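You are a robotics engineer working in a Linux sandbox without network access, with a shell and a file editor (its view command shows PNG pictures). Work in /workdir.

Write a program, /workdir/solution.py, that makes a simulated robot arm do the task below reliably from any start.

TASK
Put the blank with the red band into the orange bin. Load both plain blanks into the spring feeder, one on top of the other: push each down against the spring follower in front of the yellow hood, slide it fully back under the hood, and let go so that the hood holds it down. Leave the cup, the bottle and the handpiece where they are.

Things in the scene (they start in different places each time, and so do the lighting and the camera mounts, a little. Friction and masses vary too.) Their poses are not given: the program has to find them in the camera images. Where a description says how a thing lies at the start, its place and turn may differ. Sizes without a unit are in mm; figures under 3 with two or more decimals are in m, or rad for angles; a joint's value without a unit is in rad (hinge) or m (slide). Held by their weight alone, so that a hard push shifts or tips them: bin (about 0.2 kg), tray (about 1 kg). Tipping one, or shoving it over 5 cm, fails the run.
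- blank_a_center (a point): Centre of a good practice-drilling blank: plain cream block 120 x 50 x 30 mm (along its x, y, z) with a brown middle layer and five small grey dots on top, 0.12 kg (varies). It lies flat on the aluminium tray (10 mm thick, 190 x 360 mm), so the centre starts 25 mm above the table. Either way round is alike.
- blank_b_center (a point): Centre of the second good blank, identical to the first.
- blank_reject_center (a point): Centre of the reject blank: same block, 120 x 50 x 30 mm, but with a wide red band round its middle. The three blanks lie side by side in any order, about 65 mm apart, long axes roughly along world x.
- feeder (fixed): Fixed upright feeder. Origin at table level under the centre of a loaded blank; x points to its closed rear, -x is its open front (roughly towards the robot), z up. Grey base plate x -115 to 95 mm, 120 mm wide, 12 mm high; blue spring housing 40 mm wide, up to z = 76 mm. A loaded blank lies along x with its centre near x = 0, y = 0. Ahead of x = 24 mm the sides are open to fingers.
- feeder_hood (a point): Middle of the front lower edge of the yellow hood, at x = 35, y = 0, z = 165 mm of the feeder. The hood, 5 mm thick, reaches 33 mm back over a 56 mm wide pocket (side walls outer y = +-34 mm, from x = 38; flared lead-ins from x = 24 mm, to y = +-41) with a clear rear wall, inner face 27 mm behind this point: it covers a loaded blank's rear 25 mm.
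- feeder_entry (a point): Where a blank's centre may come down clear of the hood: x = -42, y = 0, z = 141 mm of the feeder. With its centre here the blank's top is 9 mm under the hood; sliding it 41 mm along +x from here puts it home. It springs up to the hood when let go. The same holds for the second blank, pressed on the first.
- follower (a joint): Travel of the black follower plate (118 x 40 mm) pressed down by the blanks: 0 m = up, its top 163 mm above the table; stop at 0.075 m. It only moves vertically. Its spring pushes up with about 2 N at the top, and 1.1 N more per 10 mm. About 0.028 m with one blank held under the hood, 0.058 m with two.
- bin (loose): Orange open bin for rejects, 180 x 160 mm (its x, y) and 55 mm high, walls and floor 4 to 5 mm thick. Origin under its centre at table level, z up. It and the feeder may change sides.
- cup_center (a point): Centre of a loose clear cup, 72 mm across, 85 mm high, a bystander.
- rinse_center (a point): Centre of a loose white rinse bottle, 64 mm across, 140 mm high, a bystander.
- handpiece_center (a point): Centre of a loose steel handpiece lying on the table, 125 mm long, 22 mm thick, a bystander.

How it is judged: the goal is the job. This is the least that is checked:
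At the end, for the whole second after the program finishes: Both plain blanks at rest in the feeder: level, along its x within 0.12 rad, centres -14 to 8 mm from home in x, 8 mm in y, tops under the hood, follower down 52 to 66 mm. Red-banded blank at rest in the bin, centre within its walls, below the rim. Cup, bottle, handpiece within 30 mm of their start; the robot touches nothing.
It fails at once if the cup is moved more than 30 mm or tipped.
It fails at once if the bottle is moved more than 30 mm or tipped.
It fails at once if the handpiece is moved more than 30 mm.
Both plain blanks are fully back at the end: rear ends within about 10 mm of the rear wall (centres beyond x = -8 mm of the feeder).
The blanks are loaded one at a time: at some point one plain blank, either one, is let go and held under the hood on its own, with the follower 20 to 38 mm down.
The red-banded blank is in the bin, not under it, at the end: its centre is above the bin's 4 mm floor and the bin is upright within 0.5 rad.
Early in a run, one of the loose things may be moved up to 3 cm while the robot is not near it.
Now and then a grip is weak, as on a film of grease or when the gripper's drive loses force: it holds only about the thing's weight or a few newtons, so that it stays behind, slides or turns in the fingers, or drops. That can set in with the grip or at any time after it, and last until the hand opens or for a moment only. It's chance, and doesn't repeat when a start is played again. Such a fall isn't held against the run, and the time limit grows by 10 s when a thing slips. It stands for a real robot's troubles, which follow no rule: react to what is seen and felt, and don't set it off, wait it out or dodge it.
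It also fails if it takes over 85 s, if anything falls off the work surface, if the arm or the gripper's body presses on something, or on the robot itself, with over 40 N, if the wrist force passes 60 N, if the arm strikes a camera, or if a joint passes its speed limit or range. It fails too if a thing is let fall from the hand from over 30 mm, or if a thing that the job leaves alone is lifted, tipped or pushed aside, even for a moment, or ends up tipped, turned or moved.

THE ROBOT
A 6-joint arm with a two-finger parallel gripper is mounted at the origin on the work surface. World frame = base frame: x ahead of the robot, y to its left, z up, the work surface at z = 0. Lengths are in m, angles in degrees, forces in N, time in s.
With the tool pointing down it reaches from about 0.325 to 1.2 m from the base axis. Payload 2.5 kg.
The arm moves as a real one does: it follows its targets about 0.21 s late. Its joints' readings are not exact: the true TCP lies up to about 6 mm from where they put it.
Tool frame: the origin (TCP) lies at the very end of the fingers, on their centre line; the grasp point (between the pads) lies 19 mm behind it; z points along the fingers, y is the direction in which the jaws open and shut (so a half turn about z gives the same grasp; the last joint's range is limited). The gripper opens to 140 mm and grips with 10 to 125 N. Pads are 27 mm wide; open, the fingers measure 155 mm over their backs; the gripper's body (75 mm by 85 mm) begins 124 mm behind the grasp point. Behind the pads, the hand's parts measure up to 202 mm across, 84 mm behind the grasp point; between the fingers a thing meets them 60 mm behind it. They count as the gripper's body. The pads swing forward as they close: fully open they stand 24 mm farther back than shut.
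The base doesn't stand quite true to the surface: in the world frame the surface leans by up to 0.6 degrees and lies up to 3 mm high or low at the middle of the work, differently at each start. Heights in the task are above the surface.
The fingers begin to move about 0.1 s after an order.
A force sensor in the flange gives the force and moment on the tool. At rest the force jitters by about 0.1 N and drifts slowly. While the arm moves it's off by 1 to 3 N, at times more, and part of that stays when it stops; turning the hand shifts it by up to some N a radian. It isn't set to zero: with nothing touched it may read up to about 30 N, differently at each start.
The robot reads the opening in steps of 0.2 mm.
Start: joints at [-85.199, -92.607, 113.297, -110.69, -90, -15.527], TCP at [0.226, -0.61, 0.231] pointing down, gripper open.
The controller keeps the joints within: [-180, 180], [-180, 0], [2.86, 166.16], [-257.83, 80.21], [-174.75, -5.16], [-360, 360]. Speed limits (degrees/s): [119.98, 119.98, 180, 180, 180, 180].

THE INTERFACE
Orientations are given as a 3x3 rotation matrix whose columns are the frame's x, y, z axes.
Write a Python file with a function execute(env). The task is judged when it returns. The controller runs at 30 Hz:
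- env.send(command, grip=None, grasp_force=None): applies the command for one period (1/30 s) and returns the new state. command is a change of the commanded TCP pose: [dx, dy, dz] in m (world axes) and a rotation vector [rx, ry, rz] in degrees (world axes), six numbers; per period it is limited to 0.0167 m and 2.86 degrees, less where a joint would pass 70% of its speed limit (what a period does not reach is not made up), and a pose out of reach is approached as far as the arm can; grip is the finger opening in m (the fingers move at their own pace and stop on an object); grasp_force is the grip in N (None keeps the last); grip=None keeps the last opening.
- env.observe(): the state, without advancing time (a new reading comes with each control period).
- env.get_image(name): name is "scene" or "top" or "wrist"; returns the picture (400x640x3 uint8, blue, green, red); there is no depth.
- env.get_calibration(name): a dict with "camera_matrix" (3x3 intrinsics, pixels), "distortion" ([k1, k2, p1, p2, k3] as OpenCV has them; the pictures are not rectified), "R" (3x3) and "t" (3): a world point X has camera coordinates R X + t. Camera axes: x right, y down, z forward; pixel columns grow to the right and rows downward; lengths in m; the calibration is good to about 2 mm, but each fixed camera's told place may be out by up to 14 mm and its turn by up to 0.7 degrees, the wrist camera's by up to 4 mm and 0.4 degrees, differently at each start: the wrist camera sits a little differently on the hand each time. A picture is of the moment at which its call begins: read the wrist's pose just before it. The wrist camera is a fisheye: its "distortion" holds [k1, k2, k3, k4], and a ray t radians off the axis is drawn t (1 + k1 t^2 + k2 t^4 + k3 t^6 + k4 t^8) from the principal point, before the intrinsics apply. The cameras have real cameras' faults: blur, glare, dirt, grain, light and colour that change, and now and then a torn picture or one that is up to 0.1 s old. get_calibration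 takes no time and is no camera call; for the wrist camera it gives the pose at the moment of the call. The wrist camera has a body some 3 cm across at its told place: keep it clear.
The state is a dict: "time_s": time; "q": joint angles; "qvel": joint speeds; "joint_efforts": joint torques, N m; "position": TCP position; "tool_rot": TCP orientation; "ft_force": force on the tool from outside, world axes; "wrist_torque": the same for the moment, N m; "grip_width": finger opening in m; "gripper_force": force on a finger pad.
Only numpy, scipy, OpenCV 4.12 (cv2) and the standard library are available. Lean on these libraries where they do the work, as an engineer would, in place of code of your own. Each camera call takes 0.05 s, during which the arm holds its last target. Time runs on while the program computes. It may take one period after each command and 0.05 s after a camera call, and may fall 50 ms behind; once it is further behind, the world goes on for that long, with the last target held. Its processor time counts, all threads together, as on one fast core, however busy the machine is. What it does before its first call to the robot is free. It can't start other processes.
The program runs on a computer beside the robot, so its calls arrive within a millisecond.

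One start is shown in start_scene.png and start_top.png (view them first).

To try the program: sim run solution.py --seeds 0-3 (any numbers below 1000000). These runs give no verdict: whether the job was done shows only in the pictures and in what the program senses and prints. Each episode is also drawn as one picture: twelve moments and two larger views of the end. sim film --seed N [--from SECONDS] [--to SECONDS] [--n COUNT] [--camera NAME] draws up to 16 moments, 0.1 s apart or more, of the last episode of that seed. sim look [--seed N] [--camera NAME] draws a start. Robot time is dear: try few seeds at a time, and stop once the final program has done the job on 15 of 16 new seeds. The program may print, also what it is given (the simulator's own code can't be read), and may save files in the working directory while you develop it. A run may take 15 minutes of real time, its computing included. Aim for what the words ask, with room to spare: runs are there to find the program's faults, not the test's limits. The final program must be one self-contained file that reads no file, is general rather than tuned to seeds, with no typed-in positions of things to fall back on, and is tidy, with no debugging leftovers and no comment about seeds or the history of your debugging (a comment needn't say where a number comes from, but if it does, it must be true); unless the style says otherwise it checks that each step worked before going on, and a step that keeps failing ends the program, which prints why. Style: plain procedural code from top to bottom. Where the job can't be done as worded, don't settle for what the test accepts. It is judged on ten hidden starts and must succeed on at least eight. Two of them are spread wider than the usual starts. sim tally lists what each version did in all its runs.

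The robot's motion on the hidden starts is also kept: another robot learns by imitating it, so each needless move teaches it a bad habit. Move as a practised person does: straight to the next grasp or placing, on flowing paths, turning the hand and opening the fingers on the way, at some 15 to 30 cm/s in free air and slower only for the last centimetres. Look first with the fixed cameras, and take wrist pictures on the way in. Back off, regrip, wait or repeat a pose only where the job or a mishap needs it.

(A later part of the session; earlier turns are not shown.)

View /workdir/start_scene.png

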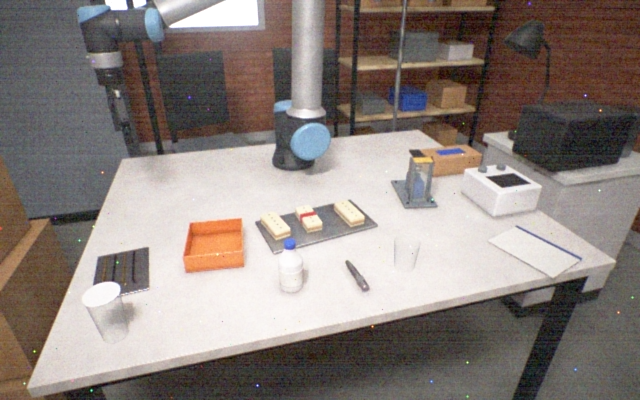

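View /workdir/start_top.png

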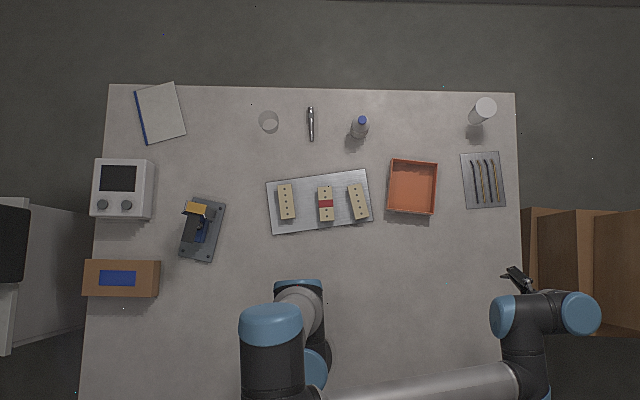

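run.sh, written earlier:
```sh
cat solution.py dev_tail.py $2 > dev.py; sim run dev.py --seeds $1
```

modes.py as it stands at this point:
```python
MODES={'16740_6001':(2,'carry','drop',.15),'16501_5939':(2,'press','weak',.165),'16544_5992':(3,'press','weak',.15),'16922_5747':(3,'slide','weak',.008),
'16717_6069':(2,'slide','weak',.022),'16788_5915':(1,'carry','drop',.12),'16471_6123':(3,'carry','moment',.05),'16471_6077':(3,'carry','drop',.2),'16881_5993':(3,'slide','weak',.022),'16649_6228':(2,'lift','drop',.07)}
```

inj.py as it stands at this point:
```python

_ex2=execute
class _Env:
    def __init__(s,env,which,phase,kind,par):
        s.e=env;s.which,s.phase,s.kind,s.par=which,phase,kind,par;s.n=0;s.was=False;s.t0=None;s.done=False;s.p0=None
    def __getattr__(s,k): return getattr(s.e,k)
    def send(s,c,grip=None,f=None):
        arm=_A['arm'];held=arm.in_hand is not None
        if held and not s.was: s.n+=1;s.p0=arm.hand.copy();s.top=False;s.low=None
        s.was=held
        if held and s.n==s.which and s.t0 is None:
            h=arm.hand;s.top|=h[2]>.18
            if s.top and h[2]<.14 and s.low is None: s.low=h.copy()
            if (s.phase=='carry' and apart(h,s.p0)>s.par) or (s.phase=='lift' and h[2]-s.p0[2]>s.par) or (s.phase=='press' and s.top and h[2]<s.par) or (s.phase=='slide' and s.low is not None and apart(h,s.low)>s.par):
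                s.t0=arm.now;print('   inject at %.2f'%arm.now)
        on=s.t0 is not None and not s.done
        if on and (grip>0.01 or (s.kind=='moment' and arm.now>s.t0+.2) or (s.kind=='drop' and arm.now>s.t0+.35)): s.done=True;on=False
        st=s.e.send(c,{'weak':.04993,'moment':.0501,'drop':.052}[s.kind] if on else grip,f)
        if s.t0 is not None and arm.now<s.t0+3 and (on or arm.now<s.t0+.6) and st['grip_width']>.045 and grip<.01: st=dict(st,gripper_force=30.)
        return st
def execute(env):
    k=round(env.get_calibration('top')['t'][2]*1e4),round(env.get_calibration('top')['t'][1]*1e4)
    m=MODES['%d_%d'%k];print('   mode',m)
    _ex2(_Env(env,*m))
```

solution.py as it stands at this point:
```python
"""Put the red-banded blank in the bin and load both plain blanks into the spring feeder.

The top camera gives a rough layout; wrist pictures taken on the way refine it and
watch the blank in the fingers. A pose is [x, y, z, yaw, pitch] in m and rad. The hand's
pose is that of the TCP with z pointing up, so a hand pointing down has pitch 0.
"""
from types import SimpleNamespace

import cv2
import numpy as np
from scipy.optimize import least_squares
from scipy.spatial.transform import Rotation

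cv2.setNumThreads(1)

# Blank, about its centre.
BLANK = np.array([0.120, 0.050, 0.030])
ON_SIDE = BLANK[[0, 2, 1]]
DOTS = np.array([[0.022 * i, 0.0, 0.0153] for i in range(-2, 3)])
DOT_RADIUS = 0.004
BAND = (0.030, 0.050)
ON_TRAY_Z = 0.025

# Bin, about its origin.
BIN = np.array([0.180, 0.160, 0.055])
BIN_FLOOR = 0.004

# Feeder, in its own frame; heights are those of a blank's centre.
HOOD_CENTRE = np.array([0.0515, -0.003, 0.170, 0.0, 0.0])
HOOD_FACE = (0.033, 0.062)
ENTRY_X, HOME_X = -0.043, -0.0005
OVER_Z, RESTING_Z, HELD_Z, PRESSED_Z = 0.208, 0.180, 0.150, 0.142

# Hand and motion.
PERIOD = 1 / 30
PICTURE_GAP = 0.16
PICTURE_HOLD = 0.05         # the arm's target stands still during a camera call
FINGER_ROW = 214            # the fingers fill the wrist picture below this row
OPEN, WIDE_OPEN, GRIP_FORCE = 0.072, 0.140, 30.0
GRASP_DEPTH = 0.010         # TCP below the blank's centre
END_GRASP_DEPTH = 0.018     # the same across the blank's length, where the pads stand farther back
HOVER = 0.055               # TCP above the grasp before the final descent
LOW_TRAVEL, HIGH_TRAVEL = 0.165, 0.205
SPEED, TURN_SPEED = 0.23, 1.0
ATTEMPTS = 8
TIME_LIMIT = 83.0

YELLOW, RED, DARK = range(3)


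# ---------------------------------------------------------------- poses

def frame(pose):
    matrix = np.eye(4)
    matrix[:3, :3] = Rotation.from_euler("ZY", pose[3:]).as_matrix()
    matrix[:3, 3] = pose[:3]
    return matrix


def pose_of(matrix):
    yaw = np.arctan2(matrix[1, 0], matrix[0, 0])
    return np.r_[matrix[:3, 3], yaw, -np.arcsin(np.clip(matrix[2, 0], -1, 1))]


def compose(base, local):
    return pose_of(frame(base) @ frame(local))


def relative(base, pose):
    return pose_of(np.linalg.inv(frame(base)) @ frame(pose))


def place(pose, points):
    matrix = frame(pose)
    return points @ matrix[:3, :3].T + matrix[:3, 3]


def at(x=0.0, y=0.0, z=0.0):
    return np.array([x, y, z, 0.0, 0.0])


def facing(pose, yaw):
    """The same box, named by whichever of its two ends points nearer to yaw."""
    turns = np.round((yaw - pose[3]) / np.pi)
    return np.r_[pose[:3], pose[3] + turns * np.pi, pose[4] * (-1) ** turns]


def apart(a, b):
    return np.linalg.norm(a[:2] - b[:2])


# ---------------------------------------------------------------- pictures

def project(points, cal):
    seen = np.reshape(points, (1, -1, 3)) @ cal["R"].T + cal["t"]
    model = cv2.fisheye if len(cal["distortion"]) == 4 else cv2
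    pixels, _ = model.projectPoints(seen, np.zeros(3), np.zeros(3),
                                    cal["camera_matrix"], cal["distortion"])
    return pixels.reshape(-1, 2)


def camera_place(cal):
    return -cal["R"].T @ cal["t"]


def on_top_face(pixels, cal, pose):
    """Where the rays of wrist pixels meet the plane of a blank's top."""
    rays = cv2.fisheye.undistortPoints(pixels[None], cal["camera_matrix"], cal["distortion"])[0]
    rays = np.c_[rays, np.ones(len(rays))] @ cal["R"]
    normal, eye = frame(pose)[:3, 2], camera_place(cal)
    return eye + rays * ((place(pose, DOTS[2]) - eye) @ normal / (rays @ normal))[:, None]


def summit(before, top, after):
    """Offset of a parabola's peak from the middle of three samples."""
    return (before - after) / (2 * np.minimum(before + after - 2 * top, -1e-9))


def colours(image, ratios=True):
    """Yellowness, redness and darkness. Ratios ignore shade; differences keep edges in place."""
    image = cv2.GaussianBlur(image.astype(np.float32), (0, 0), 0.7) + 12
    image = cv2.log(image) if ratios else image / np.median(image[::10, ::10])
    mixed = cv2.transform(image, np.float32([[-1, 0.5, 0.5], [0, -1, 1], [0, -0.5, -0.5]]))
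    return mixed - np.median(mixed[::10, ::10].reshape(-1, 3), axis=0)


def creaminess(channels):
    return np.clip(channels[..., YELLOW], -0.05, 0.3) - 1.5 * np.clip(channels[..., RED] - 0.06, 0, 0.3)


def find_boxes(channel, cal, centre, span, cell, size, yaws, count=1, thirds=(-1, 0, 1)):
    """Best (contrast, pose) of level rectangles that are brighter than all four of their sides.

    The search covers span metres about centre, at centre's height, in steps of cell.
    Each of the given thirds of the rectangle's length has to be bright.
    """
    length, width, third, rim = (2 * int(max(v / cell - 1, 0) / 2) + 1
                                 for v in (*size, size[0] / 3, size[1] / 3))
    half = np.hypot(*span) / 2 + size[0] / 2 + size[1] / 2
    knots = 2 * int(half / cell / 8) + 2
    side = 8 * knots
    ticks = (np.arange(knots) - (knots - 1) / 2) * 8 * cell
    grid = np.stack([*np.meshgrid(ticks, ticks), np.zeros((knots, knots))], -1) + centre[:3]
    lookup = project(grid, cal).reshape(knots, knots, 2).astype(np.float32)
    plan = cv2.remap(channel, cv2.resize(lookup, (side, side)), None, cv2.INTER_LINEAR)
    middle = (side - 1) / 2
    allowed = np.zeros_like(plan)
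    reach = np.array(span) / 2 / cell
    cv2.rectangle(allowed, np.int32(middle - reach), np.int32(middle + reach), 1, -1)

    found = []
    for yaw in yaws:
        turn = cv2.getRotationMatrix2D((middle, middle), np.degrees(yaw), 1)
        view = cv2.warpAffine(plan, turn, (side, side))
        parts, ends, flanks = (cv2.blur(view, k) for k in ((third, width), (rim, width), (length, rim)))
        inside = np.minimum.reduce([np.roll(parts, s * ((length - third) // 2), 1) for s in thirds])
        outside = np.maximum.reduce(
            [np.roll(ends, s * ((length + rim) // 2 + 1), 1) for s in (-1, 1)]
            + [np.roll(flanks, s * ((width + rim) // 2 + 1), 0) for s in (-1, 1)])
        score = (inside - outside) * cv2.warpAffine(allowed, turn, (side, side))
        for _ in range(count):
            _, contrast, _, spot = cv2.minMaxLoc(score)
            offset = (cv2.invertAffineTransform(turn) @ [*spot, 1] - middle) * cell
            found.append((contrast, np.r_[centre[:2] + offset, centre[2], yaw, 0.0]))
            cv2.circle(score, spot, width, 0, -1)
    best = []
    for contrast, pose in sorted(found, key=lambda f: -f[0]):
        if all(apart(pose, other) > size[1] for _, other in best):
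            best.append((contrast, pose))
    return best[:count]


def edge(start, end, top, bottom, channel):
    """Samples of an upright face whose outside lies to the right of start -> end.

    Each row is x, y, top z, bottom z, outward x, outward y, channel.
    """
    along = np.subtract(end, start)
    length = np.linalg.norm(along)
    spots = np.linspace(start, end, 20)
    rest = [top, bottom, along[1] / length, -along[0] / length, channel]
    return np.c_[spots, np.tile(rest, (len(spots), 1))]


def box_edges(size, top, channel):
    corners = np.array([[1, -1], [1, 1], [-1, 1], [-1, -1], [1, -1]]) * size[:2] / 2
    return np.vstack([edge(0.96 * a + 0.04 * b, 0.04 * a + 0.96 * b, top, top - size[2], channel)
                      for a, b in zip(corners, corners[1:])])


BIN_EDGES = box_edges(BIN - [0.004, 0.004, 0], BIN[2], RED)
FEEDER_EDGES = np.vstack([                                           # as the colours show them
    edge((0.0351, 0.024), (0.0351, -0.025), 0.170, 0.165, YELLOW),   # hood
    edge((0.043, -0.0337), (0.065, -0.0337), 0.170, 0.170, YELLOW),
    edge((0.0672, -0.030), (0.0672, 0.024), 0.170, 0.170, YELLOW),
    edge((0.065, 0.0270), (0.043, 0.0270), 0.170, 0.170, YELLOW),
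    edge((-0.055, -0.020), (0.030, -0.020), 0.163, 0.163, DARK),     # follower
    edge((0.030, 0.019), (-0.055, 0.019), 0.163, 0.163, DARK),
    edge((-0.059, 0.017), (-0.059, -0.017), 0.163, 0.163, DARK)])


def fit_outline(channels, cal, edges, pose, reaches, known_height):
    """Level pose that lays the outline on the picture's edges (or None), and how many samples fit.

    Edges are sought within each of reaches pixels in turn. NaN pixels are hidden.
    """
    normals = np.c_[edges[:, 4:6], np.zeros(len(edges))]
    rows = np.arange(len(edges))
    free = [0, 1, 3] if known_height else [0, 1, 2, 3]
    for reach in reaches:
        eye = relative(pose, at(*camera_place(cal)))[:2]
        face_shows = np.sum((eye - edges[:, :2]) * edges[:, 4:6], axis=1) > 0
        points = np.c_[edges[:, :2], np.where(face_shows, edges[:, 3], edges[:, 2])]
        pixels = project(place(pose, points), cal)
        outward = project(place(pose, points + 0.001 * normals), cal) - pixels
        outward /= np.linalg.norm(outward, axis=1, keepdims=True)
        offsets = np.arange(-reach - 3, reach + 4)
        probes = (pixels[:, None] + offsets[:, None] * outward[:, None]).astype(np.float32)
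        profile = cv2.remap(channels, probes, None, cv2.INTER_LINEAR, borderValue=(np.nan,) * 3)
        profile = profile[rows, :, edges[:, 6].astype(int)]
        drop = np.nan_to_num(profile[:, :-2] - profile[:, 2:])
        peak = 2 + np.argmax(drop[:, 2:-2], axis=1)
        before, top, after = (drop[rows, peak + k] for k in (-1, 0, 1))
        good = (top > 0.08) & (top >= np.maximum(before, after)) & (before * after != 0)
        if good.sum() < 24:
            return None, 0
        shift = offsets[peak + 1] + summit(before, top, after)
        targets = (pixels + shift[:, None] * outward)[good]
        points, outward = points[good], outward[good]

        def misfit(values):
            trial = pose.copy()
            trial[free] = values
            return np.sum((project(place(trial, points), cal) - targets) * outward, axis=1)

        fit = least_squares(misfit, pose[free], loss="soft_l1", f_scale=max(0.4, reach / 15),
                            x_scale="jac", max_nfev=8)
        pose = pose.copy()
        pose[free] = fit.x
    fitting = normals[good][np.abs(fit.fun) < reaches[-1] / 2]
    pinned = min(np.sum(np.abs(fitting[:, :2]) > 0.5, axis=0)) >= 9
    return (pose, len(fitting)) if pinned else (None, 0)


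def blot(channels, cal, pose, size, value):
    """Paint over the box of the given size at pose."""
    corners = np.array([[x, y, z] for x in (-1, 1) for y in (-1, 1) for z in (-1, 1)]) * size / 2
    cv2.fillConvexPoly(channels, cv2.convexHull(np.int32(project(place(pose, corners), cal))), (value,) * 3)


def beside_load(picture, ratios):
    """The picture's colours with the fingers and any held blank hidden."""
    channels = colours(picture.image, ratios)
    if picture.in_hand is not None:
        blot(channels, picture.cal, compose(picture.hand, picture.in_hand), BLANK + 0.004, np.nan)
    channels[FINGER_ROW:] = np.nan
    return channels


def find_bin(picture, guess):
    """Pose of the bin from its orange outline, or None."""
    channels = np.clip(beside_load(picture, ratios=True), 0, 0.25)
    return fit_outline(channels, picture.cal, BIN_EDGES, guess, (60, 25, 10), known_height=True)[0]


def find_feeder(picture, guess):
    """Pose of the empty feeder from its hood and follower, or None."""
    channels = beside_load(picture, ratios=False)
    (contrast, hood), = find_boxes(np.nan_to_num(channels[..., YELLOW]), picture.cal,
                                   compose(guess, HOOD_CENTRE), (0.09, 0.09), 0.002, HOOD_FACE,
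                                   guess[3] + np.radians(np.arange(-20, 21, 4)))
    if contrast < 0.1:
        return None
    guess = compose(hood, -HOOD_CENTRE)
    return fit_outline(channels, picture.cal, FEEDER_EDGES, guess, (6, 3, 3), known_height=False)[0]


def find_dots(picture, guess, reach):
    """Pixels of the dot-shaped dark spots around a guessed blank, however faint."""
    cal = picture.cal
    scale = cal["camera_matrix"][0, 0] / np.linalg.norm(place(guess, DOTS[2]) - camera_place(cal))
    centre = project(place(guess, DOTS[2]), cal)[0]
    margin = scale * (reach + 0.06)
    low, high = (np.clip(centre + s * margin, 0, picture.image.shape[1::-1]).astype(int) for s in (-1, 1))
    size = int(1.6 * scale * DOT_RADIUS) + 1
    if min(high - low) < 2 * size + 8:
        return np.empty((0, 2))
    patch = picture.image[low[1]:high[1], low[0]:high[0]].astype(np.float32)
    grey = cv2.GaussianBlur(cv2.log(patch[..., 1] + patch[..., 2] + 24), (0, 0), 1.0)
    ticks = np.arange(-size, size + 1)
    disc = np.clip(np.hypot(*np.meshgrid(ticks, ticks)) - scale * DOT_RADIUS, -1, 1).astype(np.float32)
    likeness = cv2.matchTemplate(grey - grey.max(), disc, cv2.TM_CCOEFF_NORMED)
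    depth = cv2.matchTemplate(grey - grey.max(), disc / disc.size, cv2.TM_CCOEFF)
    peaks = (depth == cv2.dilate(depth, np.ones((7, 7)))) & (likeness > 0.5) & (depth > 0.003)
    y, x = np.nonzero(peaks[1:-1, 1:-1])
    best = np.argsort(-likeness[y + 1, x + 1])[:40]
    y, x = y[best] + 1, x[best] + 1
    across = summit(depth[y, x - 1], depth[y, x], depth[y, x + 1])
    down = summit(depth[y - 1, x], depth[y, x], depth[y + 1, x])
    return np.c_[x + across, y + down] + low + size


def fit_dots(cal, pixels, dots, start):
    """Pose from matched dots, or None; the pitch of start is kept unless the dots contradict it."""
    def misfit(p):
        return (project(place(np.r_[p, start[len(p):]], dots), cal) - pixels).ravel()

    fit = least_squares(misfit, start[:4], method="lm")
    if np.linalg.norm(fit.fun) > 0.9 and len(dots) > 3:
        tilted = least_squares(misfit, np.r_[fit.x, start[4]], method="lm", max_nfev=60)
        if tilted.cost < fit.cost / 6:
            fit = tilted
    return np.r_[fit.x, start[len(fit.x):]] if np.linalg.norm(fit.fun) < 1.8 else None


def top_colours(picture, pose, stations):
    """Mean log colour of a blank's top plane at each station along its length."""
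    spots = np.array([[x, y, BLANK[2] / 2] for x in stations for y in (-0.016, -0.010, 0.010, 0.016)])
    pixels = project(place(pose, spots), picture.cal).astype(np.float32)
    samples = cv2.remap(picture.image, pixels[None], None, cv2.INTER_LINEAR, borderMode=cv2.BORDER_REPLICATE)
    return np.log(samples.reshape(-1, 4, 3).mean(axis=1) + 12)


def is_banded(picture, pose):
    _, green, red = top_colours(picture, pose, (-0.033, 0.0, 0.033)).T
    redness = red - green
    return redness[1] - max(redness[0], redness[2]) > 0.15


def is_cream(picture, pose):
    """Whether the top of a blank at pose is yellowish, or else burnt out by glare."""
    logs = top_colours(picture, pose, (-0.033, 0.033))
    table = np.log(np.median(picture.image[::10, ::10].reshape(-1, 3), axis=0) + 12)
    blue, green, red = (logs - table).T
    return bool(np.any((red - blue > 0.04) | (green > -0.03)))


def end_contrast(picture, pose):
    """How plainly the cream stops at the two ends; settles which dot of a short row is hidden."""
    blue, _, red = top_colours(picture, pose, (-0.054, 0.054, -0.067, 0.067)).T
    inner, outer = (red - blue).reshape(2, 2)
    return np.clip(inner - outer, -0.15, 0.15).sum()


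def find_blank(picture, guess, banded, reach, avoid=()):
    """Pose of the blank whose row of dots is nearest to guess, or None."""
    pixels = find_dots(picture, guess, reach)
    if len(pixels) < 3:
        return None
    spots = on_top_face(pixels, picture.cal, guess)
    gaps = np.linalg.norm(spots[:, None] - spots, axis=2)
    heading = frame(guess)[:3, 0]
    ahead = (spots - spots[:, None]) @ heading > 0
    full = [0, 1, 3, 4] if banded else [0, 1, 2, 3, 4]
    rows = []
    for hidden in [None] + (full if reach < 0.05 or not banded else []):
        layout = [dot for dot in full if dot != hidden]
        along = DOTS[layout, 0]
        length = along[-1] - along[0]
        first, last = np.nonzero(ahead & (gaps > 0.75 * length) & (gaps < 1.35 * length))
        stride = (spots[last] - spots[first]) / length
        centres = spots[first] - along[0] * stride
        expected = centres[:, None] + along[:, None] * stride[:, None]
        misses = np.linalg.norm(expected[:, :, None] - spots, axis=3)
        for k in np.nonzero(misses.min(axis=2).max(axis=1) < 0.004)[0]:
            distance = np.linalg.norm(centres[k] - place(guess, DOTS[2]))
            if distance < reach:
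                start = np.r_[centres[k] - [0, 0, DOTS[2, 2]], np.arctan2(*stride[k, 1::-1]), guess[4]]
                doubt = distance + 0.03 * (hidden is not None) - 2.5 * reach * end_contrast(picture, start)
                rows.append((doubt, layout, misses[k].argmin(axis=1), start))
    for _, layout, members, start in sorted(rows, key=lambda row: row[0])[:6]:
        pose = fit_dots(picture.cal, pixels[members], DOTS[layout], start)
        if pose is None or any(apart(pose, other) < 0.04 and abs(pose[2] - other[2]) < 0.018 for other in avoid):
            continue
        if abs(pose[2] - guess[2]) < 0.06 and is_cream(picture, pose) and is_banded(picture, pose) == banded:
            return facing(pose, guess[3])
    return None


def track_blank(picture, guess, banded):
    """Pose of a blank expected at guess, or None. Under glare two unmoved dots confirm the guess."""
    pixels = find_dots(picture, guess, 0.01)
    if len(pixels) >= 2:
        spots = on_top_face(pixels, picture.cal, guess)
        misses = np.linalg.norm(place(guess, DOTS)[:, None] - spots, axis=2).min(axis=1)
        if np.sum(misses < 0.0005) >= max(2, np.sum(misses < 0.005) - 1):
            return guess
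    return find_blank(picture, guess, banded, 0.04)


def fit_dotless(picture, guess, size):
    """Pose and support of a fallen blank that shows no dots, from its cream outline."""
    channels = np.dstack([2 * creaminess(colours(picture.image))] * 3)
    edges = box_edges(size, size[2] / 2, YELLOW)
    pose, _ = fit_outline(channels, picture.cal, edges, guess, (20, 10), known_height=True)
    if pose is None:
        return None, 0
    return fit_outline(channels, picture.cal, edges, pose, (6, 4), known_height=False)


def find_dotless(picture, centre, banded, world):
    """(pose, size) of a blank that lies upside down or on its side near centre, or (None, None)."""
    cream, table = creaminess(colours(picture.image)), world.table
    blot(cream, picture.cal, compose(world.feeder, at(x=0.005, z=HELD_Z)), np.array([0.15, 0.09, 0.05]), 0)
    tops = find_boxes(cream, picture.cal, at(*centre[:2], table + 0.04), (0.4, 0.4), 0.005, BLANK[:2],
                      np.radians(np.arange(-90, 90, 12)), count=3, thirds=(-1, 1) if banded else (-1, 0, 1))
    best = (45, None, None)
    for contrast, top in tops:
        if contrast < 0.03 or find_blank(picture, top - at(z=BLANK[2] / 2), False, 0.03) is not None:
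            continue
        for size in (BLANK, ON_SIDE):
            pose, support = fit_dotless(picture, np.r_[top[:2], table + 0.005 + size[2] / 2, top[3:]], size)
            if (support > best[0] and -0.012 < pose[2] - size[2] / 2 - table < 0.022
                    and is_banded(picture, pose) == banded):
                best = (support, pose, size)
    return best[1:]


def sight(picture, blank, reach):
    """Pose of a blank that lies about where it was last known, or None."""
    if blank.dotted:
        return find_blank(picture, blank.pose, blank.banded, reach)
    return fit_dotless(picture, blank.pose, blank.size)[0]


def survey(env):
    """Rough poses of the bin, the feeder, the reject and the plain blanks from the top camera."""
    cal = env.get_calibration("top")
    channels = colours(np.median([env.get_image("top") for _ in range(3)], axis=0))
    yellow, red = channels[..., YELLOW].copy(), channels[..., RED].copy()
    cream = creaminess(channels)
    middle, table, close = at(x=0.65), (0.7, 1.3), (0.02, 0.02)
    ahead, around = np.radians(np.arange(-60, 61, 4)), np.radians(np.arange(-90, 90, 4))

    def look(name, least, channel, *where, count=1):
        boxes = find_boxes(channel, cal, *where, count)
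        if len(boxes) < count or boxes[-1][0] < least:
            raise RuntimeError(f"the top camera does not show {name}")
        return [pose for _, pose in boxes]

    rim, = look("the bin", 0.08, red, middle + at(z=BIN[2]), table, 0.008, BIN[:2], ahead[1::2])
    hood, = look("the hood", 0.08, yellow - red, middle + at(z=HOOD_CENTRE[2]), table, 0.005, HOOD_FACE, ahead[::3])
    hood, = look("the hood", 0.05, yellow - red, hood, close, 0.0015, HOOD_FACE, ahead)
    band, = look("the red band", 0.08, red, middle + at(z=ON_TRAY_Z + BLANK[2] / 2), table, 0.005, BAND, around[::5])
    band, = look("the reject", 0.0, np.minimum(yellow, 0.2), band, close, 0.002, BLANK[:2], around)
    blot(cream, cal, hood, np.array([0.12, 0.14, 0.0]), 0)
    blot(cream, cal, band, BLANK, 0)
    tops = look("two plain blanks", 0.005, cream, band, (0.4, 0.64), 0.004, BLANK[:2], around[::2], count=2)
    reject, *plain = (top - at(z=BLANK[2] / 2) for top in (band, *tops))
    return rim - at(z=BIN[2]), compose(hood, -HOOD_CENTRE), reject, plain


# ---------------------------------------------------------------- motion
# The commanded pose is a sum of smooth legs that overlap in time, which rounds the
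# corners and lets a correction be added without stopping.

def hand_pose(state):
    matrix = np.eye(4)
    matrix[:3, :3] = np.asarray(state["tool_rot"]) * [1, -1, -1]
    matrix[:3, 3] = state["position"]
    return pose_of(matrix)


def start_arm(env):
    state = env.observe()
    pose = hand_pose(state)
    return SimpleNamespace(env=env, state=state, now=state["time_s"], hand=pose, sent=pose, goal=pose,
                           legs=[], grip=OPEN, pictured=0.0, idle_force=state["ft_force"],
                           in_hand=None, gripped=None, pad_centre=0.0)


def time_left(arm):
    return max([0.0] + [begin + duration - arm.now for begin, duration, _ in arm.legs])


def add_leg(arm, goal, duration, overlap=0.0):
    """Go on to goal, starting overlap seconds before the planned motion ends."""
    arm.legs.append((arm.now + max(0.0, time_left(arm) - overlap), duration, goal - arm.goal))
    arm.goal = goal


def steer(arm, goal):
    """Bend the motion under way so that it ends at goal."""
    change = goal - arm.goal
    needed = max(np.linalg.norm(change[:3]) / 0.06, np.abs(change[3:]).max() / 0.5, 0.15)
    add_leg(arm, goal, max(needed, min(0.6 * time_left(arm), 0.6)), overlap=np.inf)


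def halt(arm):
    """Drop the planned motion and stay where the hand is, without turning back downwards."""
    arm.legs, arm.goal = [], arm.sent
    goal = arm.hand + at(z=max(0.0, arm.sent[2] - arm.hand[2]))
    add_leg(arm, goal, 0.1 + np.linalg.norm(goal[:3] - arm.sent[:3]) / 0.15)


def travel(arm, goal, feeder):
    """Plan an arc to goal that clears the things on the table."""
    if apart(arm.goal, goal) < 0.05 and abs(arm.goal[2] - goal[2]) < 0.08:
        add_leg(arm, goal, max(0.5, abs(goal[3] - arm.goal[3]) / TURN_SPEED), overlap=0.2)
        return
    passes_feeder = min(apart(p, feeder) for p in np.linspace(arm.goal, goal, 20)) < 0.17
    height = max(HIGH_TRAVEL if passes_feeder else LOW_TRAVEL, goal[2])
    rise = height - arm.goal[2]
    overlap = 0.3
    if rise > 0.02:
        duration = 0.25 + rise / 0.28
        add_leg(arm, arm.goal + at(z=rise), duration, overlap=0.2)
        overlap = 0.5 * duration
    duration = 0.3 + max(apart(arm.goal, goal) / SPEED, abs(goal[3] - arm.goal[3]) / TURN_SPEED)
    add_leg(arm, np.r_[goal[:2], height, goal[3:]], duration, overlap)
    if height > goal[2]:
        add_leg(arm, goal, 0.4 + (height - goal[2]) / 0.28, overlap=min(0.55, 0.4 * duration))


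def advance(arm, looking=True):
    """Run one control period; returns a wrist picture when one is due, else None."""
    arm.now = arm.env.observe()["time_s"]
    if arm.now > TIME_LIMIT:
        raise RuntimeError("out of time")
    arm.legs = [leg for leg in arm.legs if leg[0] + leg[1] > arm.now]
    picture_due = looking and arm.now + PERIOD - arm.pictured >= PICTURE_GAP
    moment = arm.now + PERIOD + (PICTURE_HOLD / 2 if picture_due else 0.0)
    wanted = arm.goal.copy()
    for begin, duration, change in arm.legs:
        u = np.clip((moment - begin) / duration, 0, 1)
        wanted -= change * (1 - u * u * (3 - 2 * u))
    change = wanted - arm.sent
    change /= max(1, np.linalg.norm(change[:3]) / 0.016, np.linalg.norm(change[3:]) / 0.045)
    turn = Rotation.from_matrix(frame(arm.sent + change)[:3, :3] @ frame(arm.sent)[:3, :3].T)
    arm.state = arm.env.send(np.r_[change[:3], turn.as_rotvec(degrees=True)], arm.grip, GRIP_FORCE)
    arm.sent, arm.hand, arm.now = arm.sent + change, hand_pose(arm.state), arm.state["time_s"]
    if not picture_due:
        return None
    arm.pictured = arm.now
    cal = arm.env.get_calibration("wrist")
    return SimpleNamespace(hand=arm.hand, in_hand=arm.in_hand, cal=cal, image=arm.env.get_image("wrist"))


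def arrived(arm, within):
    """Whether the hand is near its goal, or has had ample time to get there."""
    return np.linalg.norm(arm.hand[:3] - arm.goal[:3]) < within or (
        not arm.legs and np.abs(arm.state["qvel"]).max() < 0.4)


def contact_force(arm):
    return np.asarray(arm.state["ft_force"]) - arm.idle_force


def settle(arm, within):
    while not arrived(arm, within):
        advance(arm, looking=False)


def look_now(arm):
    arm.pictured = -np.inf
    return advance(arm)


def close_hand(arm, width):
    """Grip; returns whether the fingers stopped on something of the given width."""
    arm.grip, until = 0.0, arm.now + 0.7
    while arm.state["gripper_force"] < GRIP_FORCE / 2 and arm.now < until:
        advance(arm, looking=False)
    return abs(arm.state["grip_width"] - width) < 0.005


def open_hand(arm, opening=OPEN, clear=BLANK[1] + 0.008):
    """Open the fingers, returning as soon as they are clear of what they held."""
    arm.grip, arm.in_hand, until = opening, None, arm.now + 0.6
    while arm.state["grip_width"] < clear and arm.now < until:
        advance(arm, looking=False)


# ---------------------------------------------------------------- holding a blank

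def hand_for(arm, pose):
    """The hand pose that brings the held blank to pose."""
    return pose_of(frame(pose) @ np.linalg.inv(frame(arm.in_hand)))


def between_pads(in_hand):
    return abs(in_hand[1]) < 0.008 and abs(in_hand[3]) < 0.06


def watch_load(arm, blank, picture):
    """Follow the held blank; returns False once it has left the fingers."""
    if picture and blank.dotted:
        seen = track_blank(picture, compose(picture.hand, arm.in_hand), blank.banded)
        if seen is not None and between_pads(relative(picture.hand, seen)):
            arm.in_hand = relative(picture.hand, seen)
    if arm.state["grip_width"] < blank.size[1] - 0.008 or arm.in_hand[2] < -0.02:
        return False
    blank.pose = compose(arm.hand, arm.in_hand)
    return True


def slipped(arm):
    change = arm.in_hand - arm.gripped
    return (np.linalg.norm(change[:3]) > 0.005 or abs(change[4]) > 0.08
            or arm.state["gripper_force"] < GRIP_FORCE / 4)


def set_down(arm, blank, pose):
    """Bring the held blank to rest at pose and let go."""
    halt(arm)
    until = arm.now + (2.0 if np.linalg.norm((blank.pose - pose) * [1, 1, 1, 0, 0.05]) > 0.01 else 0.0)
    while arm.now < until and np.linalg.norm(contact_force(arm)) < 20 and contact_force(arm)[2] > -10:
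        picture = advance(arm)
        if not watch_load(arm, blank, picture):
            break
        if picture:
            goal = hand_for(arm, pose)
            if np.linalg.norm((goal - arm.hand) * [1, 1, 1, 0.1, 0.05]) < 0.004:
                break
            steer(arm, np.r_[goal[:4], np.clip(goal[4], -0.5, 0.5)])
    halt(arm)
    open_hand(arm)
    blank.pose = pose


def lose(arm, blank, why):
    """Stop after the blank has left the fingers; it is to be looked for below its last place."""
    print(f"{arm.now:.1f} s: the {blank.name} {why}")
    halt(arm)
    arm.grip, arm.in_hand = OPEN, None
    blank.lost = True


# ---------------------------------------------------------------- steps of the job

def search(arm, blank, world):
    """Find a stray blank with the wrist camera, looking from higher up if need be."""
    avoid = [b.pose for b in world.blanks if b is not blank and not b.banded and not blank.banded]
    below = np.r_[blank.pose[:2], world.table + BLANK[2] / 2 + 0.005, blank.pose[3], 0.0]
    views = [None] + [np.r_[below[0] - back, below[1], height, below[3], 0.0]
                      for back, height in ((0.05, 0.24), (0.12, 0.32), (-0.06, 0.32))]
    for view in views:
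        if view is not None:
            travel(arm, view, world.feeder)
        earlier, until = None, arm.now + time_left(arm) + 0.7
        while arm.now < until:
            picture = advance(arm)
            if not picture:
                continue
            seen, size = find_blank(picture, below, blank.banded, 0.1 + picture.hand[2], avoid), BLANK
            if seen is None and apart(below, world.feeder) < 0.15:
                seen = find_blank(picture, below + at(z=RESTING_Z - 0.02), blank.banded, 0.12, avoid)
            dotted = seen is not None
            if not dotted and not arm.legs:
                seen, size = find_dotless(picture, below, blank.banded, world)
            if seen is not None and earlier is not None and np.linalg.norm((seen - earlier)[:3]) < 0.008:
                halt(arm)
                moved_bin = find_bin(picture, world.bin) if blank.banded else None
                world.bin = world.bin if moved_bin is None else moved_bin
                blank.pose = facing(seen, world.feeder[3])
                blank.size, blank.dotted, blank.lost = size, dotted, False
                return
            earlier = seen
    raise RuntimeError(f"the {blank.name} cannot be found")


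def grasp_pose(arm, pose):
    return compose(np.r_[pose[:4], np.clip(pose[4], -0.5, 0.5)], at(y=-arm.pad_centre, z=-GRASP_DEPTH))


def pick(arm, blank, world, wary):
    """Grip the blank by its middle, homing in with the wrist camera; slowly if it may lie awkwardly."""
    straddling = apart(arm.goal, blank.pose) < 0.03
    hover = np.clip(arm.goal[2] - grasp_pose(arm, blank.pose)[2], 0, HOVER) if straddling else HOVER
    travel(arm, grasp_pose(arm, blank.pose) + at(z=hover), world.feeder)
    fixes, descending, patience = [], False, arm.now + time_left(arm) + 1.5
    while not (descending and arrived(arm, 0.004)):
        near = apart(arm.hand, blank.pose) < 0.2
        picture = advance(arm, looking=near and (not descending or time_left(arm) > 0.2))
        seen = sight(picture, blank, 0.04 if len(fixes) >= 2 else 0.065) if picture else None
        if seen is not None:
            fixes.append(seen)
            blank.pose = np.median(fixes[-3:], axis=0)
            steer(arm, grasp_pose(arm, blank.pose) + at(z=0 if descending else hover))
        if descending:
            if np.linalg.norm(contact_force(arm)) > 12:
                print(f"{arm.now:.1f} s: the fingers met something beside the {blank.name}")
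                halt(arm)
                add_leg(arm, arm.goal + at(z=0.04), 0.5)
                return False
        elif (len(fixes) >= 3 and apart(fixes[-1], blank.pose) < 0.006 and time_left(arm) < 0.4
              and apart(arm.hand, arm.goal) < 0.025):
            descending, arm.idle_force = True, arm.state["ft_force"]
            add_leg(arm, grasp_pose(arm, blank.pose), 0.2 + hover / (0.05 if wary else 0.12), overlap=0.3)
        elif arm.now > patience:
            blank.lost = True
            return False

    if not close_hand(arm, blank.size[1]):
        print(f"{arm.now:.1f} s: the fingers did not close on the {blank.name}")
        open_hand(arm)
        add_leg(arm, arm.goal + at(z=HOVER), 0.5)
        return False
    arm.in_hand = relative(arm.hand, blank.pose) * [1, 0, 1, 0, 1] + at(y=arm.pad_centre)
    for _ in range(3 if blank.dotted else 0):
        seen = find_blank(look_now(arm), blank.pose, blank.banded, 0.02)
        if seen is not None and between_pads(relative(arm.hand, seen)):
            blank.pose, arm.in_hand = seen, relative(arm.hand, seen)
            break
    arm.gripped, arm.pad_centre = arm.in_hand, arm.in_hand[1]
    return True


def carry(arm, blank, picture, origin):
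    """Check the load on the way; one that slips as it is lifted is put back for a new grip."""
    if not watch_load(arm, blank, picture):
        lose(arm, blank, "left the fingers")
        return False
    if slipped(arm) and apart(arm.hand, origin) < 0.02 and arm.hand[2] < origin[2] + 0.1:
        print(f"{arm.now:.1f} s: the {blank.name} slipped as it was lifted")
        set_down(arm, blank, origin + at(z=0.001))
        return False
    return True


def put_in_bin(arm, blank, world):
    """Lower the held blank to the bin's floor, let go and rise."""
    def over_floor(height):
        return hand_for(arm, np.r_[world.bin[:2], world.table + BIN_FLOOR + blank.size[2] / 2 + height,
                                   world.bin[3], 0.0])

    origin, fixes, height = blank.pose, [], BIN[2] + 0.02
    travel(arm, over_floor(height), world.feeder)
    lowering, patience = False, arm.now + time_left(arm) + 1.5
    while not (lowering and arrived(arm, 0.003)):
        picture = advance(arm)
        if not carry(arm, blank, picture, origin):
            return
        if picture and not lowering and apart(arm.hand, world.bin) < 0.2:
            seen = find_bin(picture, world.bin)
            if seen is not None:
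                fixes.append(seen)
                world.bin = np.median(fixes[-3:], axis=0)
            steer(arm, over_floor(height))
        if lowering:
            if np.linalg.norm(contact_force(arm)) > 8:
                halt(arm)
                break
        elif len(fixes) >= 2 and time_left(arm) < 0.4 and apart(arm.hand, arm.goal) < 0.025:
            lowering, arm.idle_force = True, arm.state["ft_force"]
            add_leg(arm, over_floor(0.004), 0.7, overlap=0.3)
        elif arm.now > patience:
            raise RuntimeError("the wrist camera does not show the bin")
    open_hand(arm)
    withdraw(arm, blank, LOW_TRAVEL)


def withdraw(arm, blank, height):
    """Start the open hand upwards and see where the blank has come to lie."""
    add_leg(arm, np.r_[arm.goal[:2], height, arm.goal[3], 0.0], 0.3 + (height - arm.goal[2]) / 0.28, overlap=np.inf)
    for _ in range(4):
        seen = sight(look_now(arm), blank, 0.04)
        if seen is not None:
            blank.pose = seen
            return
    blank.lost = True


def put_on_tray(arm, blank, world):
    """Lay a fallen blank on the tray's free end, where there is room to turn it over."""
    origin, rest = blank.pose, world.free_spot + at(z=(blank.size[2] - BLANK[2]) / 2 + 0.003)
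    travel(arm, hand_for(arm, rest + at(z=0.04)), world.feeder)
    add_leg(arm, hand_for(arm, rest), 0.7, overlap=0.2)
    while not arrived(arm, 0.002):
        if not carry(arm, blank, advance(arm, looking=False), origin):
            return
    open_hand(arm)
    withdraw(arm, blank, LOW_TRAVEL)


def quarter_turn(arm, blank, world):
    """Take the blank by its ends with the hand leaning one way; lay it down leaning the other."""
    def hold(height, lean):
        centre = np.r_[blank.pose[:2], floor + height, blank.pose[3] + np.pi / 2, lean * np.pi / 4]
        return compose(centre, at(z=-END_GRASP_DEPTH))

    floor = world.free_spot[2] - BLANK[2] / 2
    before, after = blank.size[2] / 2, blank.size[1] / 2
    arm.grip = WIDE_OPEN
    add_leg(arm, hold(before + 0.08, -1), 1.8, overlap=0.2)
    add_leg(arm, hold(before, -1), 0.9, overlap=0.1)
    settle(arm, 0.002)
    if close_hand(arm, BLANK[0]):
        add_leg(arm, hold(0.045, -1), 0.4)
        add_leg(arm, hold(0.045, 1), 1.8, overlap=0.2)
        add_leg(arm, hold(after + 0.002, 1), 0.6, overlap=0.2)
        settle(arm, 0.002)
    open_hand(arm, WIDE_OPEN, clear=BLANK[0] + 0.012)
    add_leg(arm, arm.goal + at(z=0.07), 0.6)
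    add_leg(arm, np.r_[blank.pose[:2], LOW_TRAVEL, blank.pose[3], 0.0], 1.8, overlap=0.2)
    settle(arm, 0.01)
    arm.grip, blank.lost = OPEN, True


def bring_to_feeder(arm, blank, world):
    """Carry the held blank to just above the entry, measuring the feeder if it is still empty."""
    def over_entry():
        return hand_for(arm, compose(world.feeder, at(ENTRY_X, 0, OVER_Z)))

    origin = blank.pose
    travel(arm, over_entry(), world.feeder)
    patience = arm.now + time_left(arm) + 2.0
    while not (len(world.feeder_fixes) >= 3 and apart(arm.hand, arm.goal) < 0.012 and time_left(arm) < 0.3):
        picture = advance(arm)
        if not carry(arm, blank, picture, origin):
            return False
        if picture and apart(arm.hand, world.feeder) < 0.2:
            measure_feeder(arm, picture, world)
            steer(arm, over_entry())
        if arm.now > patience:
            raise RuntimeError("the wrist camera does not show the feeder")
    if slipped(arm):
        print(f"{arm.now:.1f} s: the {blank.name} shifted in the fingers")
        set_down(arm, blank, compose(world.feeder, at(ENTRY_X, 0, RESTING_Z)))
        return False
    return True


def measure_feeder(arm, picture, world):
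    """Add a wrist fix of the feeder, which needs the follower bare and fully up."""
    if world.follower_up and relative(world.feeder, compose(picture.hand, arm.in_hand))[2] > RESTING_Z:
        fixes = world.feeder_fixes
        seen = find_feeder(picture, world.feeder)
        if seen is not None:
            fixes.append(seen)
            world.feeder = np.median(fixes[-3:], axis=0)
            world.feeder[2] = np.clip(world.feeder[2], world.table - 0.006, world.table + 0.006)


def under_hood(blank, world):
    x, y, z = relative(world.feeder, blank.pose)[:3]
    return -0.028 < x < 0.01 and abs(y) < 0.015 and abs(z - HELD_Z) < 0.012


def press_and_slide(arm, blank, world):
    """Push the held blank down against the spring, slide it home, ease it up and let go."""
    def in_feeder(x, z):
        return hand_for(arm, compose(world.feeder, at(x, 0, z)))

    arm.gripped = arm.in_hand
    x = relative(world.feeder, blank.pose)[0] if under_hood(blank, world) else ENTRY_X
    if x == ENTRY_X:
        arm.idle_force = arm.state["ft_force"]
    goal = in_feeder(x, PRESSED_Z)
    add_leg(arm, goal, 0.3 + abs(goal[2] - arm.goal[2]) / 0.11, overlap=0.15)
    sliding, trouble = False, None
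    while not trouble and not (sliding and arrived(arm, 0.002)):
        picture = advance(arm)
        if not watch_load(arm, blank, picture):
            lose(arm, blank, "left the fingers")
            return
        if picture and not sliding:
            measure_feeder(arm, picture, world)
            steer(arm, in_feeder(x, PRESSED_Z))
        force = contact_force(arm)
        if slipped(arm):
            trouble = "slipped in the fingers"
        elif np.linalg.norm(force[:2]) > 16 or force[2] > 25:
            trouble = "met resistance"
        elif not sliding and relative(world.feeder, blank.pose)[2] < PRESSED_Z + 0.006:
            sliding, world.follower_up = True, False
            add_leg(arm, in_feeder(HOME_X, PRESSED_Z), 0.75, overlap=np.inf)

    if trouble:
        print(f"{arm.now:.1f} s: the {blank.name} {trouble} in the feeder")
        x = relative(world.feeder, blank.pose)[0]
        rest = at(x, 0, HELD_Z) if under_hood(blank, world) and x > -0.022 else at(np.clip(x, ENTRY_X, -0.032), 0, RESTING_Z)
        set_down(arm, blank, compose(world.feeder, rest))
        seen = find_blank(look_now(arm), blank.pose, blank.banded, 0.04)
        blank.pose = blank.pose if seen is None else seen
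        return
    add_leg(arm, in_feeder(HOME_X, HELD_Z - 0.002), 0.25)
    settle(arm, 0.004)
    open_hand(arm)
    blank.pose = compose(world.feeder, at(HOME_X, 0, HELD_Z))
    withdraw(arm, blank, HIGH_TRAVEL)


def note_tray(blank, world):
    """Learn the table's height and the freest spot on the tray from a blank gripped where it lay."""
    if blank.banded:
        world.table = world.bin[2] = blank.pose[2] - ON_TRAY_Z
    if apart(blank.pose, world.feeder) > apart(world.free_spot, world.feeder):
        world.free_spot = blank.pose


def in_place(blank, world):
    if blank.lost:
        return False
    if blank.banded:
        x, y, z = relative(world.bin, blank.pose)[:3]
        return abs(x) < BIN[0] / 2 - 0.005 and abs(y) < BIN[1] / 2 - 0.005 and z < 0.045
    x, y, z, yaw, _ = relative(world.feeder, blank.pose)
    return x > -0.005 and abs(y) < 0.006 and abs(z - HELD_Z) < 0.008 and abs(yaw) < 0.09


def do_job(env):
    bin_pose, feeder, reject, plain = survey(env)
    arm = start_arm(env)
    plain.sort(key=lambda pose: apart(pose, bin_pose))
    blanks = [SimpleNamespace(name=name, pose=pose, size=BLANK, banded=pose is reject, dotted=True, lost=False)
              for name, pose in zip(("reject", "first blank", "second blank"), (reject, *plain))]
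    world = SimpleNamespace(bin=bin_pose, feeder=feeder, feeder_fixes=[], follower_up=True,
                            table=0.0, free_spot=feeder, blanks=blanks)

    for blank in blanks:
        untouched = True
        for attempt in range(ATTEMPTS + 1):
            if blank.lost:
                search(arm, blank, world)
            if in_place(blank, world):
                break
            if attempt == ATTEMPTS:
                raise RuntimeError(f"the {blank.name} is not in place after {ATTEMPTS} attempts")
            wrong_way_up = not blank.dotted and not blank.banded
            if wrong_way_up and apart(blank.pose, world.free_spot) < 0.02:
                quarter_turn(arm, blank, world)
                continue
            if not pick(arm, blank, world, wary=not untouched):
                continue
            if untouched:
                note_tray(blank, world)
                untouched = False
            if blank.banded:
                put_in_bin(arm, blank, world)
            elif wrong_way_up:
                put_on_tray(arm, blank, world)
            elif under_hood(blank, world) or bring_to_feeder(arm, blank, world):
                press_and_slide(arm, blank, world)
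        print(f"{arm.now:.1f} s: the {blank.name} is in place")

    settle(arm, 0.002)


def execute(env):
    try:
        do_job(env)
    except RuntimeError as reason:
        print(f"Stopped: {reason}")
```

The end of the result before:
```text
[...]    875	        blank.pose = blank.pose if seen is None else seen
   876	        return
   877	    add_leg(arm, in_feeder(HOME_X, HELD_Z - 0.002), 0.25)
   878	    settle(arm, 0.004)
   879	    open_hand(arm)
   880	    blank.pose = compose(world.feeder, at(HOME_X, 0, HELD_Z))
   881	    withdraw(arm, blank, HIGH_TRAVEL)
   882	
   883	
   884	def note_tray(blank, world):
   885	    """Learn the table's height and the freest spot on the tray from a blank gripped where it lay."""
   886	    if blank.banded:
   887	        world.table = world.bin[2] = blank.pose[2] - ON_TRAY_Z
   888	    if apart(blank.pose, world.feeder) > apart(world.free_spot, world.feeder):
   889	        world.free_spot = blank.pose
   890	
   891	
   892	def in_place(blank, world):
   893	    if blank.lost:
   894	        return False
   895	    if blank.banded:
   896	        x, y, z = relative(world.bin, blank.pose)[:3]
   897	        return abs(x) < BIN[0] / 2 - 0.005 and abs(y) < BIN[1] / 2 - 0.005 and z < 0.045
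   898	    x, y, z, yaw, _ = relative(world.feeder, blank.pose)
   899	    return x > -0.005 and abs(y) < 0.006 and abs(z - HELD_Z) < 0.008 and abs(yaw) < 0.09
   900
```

```bash
cd /workdir; python3 - <<'E'
exec(open('ed.py').read())
rep("def lose(arm, blank, why):","def lose(arm, blank):")
rep("{blank.name} {why}","{blank.name} left the fingers")
rep('lose(arm, blank, "left the fingers")',"lose(arm, blank)",2)
rep("""    x = relative(world.feeder, blank.pose)[0] if under_hood(blank, world) else ENTRY_X
    if x == ENTRY_X:
        arm.idle_force = arm.state["ft_force"]
""","""    if under_hood(blank, world):
        x = relative(world.feeder, blank.pose)[0]
    else:
        x, arm.idle_force = ENTRY_X, arm.state["ft_force"]
""")
rep("""        rest = at(x, 0, HELD_Z) if under_hood(blank, world) and x > -0.022 else at(np.clip(x, ENTRY_X, -0.032), 0, RESTING_Z)
""","""        hood_holds = under_hood(blank, world) and x > -0.022
        rest = at(x, 0, HELD_Z) if hood_holds else at(np.clip(x, ENTRY_X, -0.032), 0, RESTING_Z)
""")
between("def note_tray","    if apart(blank.pose, world.feeder) >",'''def note_tray(blank, world):
    """Learn from a blank gripped where it lay: table height, top camera error, the tray's free end."""
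    if blank.banded:
        world.table = blank.pose[2] - ON_TRAY_Z
        error = (blank.pose - world.surveyed_reject) * [1, 1, 1, 0, 0]
        world.bin, world.feeder = world.bin + error, world.feeder + error
        for other in world.blanks[1:]:
            other.pose = other.pose + error
''')
rep("table=0.0, free_spot=feeder, blanks=blanks)","table=0.0, free_spot=feeder, surveyed_reject=reject, blanks=blanks)")
rep("def start_arm(env):\n",'''def start_arm(env):
    """The arm's record. in_hand is the held blank's pose in the hand as last seen, gripped the
    same when it was taken, and pad_centre the y at which the wrist camera sees a gripped blank."""
''')
rep("    add_leg(arm, np.r_[arm.goal[:2], height, arm.goal[3], 0.0], 0.3 + (height - arm.goal[2]) / 0.28, overlap=np.inf)\n",
"    duration = 0.3 + (height - arm.goal[2]) / RISE_SPEED\n    add_leg(arm, np.r_[arm.goal[:2], height, arm.goal[3], 0.0], duration, overlap=np.inf)\n")
s=s.replace("/ 0.28","/ RISE_SPEED")
rep("SPEED, TURN_SPEED = 0.23, 1.0","SPEED, RISE_SPEED, TURN_SPEED = 0.23, 0.28, 1.0")
save()
E
sed -i "s/'weak':.04993/'weak':.05/" inj.py
cat > modes.py <<'E'
MODES={'16501_5939':(2,'carry','drop',.1),'16544_5992':(3,'press','weak',.155),'16922_5747':(3,'slide','weak',.001),
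'16717_6069':(2,'slide','weak',.014),'16788_5915':(1,'carry','drop',.12),'16471_6123':(3,'carry','drop',.12),'16471_6077':(1,'carry','drop',.06),'16881_5993':(2,'carry','drop',.33),'16649_6228':(3,'press','moment',.15),'16745_5975':(2,'carry','drop',.2)}
E
sh run.sh 1-10 "modes.py inj.py" | grep -v 'drawn\|key'
```

```text
seed 1: ran (52.54 s, 0.34 s of it while the program computed)
  peaks (forces smoothed over 0.04 s; joint_speed as a share of its limit): {'wrist_N': 15.7, 'joint_speed': 0.53}
  printed:
       mode (2, 'carry', 'drop', 0.1)
    8.2 s: the reject is in place
       inject at 12.97
    13.5 s: the first blank left the fingers
       seated mm [  0.1   0.1 152.1  -1.5  -0. ] grip [-0.   2.9  9.2  0.6  0.5] feeder [ 0.5883  0.3538 -0.0029 -0.1297  0.    ] table -0.0006 8
    43.7 s: the first blank is in place
       seated mm [ -0.1   0.1 152.    1.   -0. ] grip [0.4 3.  9.2 1.4 0.5] feeder [ 0.5883  0.3538 -0.0029 -0.1297  0.    ] table -0.0006 8
    50.3 s: the second blank is in place
seed 2: ran (26.09 s, 0.16 s of it while the program computed)
  peaks (forces smoothed over 0.04 s; joint_speed as a share of its limit): {'wrist_N': 15.05, 'joint_speed': 0.34}
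  printed:
       mode (3, 'press', 'weak', 0.155)
    7.9 s: the reject is in place
       seated mm [ -0.6  -0.4 149.3   3.7  -0. ] grip [ 0.2 -0.6  8.8  0.3  0.7] feeder [ 0.564  -0.3017 -0.0052 -0.0935  0.    ] table -0.0047 7
    16.1 s: the first blank is in place
       inject at 22.18
       seated mm [ -0.8  -0.4 149.1   2.2  -0. ] grip [ 0.2 -0.6  9.5 -2.5  0.8] feeder [ 0.564  -0.3017 -0.0052 -0.0935  0.    ] table -0.0047 7
    23.9 s: the second blank is in place
seed 3: ran (28.7 s, 0.18 s of it while the program computed)
  peaks (forces smoothed over 0.04 s; joint_speed as a share of its limit): {'wrist_N': 15.72, 'joint_speed': 0.32}
  printed:
       mode (3, 'slide', 'weak', 0.001)
    7.4 s: the reject is in place
       seated mm [ -0.    0.1 150.2  -4.9  -0. ] grip [-0.1  0.3  8.2  1.   0.8] feeder [ 0.5163  0.4032 -0.0023 -0.2989  0.    ] table -0.0049 8
    15.9 s: the first blank is in place
       inject at 21.52
    21.8 s: the second blank slipped in the fingers in the feeder
       seated mm [-53.8   0.3 176.8   1.1  -0. ] grip [0.1 0.3 8.1 1.7 0.7] feeder [ 0.5163  0.4032 -0.0023 -0.2989  0.    ] table -0.0049 8
       seated mm [ -0.5   0.3 150.2  -0.6  -0. ] grip [-0.   0.3 11.5 -1.6  0.3] feeder [ 0.5163  0.4032 -0.0023 -0.2989  0.    ] table -0.0049 8
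    26.5 s: the second blank is in place
seed 4: ran (24.89 s, 0.16 s of it while the program computed)
  peaks (forces smoothed over 0.04 s; joint_speed as a share of its limit): {'wrist_N': 11.83, 'joint_speed': 0.29}
  printed:
       mode (2, 'slide', 'weak', 0.014)
    7.6 s: the reject is in place
       inject at 14.87
    15.1 s: the first blank slipped in the fingers in the feeder
       seated mm [  6.3  -0.  151.6   0.6  -0. ] grip [ 0.3  0.4  8.5 -2.4  0.7] feeder [ 0.5048  0.2949 -0.0034  0.1285  0.    ] table -0.0028 7
    15.4 s: the first blank is in place
       seated mm [ -0.6  -0.2 151.7   3.   -0. ] grip [ 0.   0.4  8.2 -1.6  0.6] feeder [ 0.5048  0.2949 -0.0034  0.1285  0.    ] table -0.0028 7
    22.7 s: the second blank is in place
seed 5: ran (14.27 s, 0.06 s of it while the program computed)
  peaks (forces smoothed over 0.04 s; joint_speed as a share of its limit): {'wrist_N': 12.65, 'joint_speed': 0.33}
  printed:
       mode (1, 'carry', 'drop', 0.12)
       inject at 6.34
    6.9 s: the reject left the fingers
    Stopped: the reject cannot be found
seed 6: stopped at 17.77 s: the force at the wrist passed 60 N (17.77 s, 0.09 s of it while the program computed)
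  peaks (forces smoothed over 0.04 s; joint_speed as a share of its limit): {'wrist_N': 62.98, 'joint_speed': 0.46}
  printed:
       mode (3, 'carry', 'drop', 0.12)
    5.0 s: the reject slipped as it was lifted
    10.4 s: the reject is in place
       inject at 14.76
    15.3 s: the first blank left the fingers
    17.7 s: the fingers met something beside the first blank
seed 7: stopped at 7.77 s: the force at the wrist passed 60 N (7.77 s, 0.07 s of it while the program computed)
  peaks (forces smoothed over 0.04 s; joint_speed as a share of its limit): {'wrist_N': 61.49, 'joint_speed': 0.4}
  printed:
       mode (1, 'carry', 'drop', 0.06)
       inject at 5.27
    5.8 s: the reject left the fingers
    7.8 s: the fingers met something beside the reject
seed 8: stopped at 17.72 s: the force at the wrist passed 60 N (17.72 s, 0.26 s of it while the program computed)
  peaks (forces smoothed over 0.04 s; joint_speed as a share of its limit): {'wrist_N': 61.18, 'joint_speed': 0.32}
  printed:
       mode (2, 'carry', 'drop', 0.33)
    7.8 s: the reject is in place
       inject at 13.09
    13.3 s: the first blank left the fingers
    17.7 s: the fingers did not close on the first blank
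seed 9: ran (31.32 s, 0.18 s of it while the program computed)
  peaks (forces smoothed over 0.04 s; joint_speed as a share of its limit): {'wrist_N': 14.03, 'joint_speed': 0.36}
  printed:
       mode (3, 'press', 'moment', 0.15)
    5.0 s: the reject slipped as it was lifted
    11.1 s: the reject is in place
       inject at 17.52
    17.8 s: the first blank slipped in the fingers in the feeder
       seated mm [-39.6   0.1 178.2  -1.5  -0. ] grip [-0.2 -1.5  9.2  0.7  0.7] feeder [ 0.4803  0.2405 -0.0027 -0.1295  0.    ] table -0.0015 7
       seated mm [ -0.1   0.  152.4  -2.   -0. ] grip [-0.  -1.5 10.  -0.2  0.2] feeder [ 0.4803  0.2405 -0.0027 -0.1295  0.    ] table -0.0015 7
    21.7 s: the first blank is in place
       seated mm [ -0.6   0.2 150.   -1.8  -0. ] grip [-0.4 -1.5  9.   1.1  0.7] feeder [ 0.4803  0.2405 -0.0027 -0.1295  0.    ] table -0.0015 7
    29.1 s: the second blank is in place
seed 10: stopped at 19.12 s: the force at the wrist passed 60 N (19.12 s, 0.37 s of it while the program computed)
  peaks (forces smoothed over 0.04 s; joint_speed as a share of its limit): {'wrist_N': 62.63, 'joint_speed': 0.29}
  printed:
       mode (2, 'carry', 'drop', 0.2)
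    7.9 s: the reject is in place
       inject at 12.54
    13.1 s: the first blank left the fingers
    19.1 s: the fingers met something beside the first blank
10 run
```

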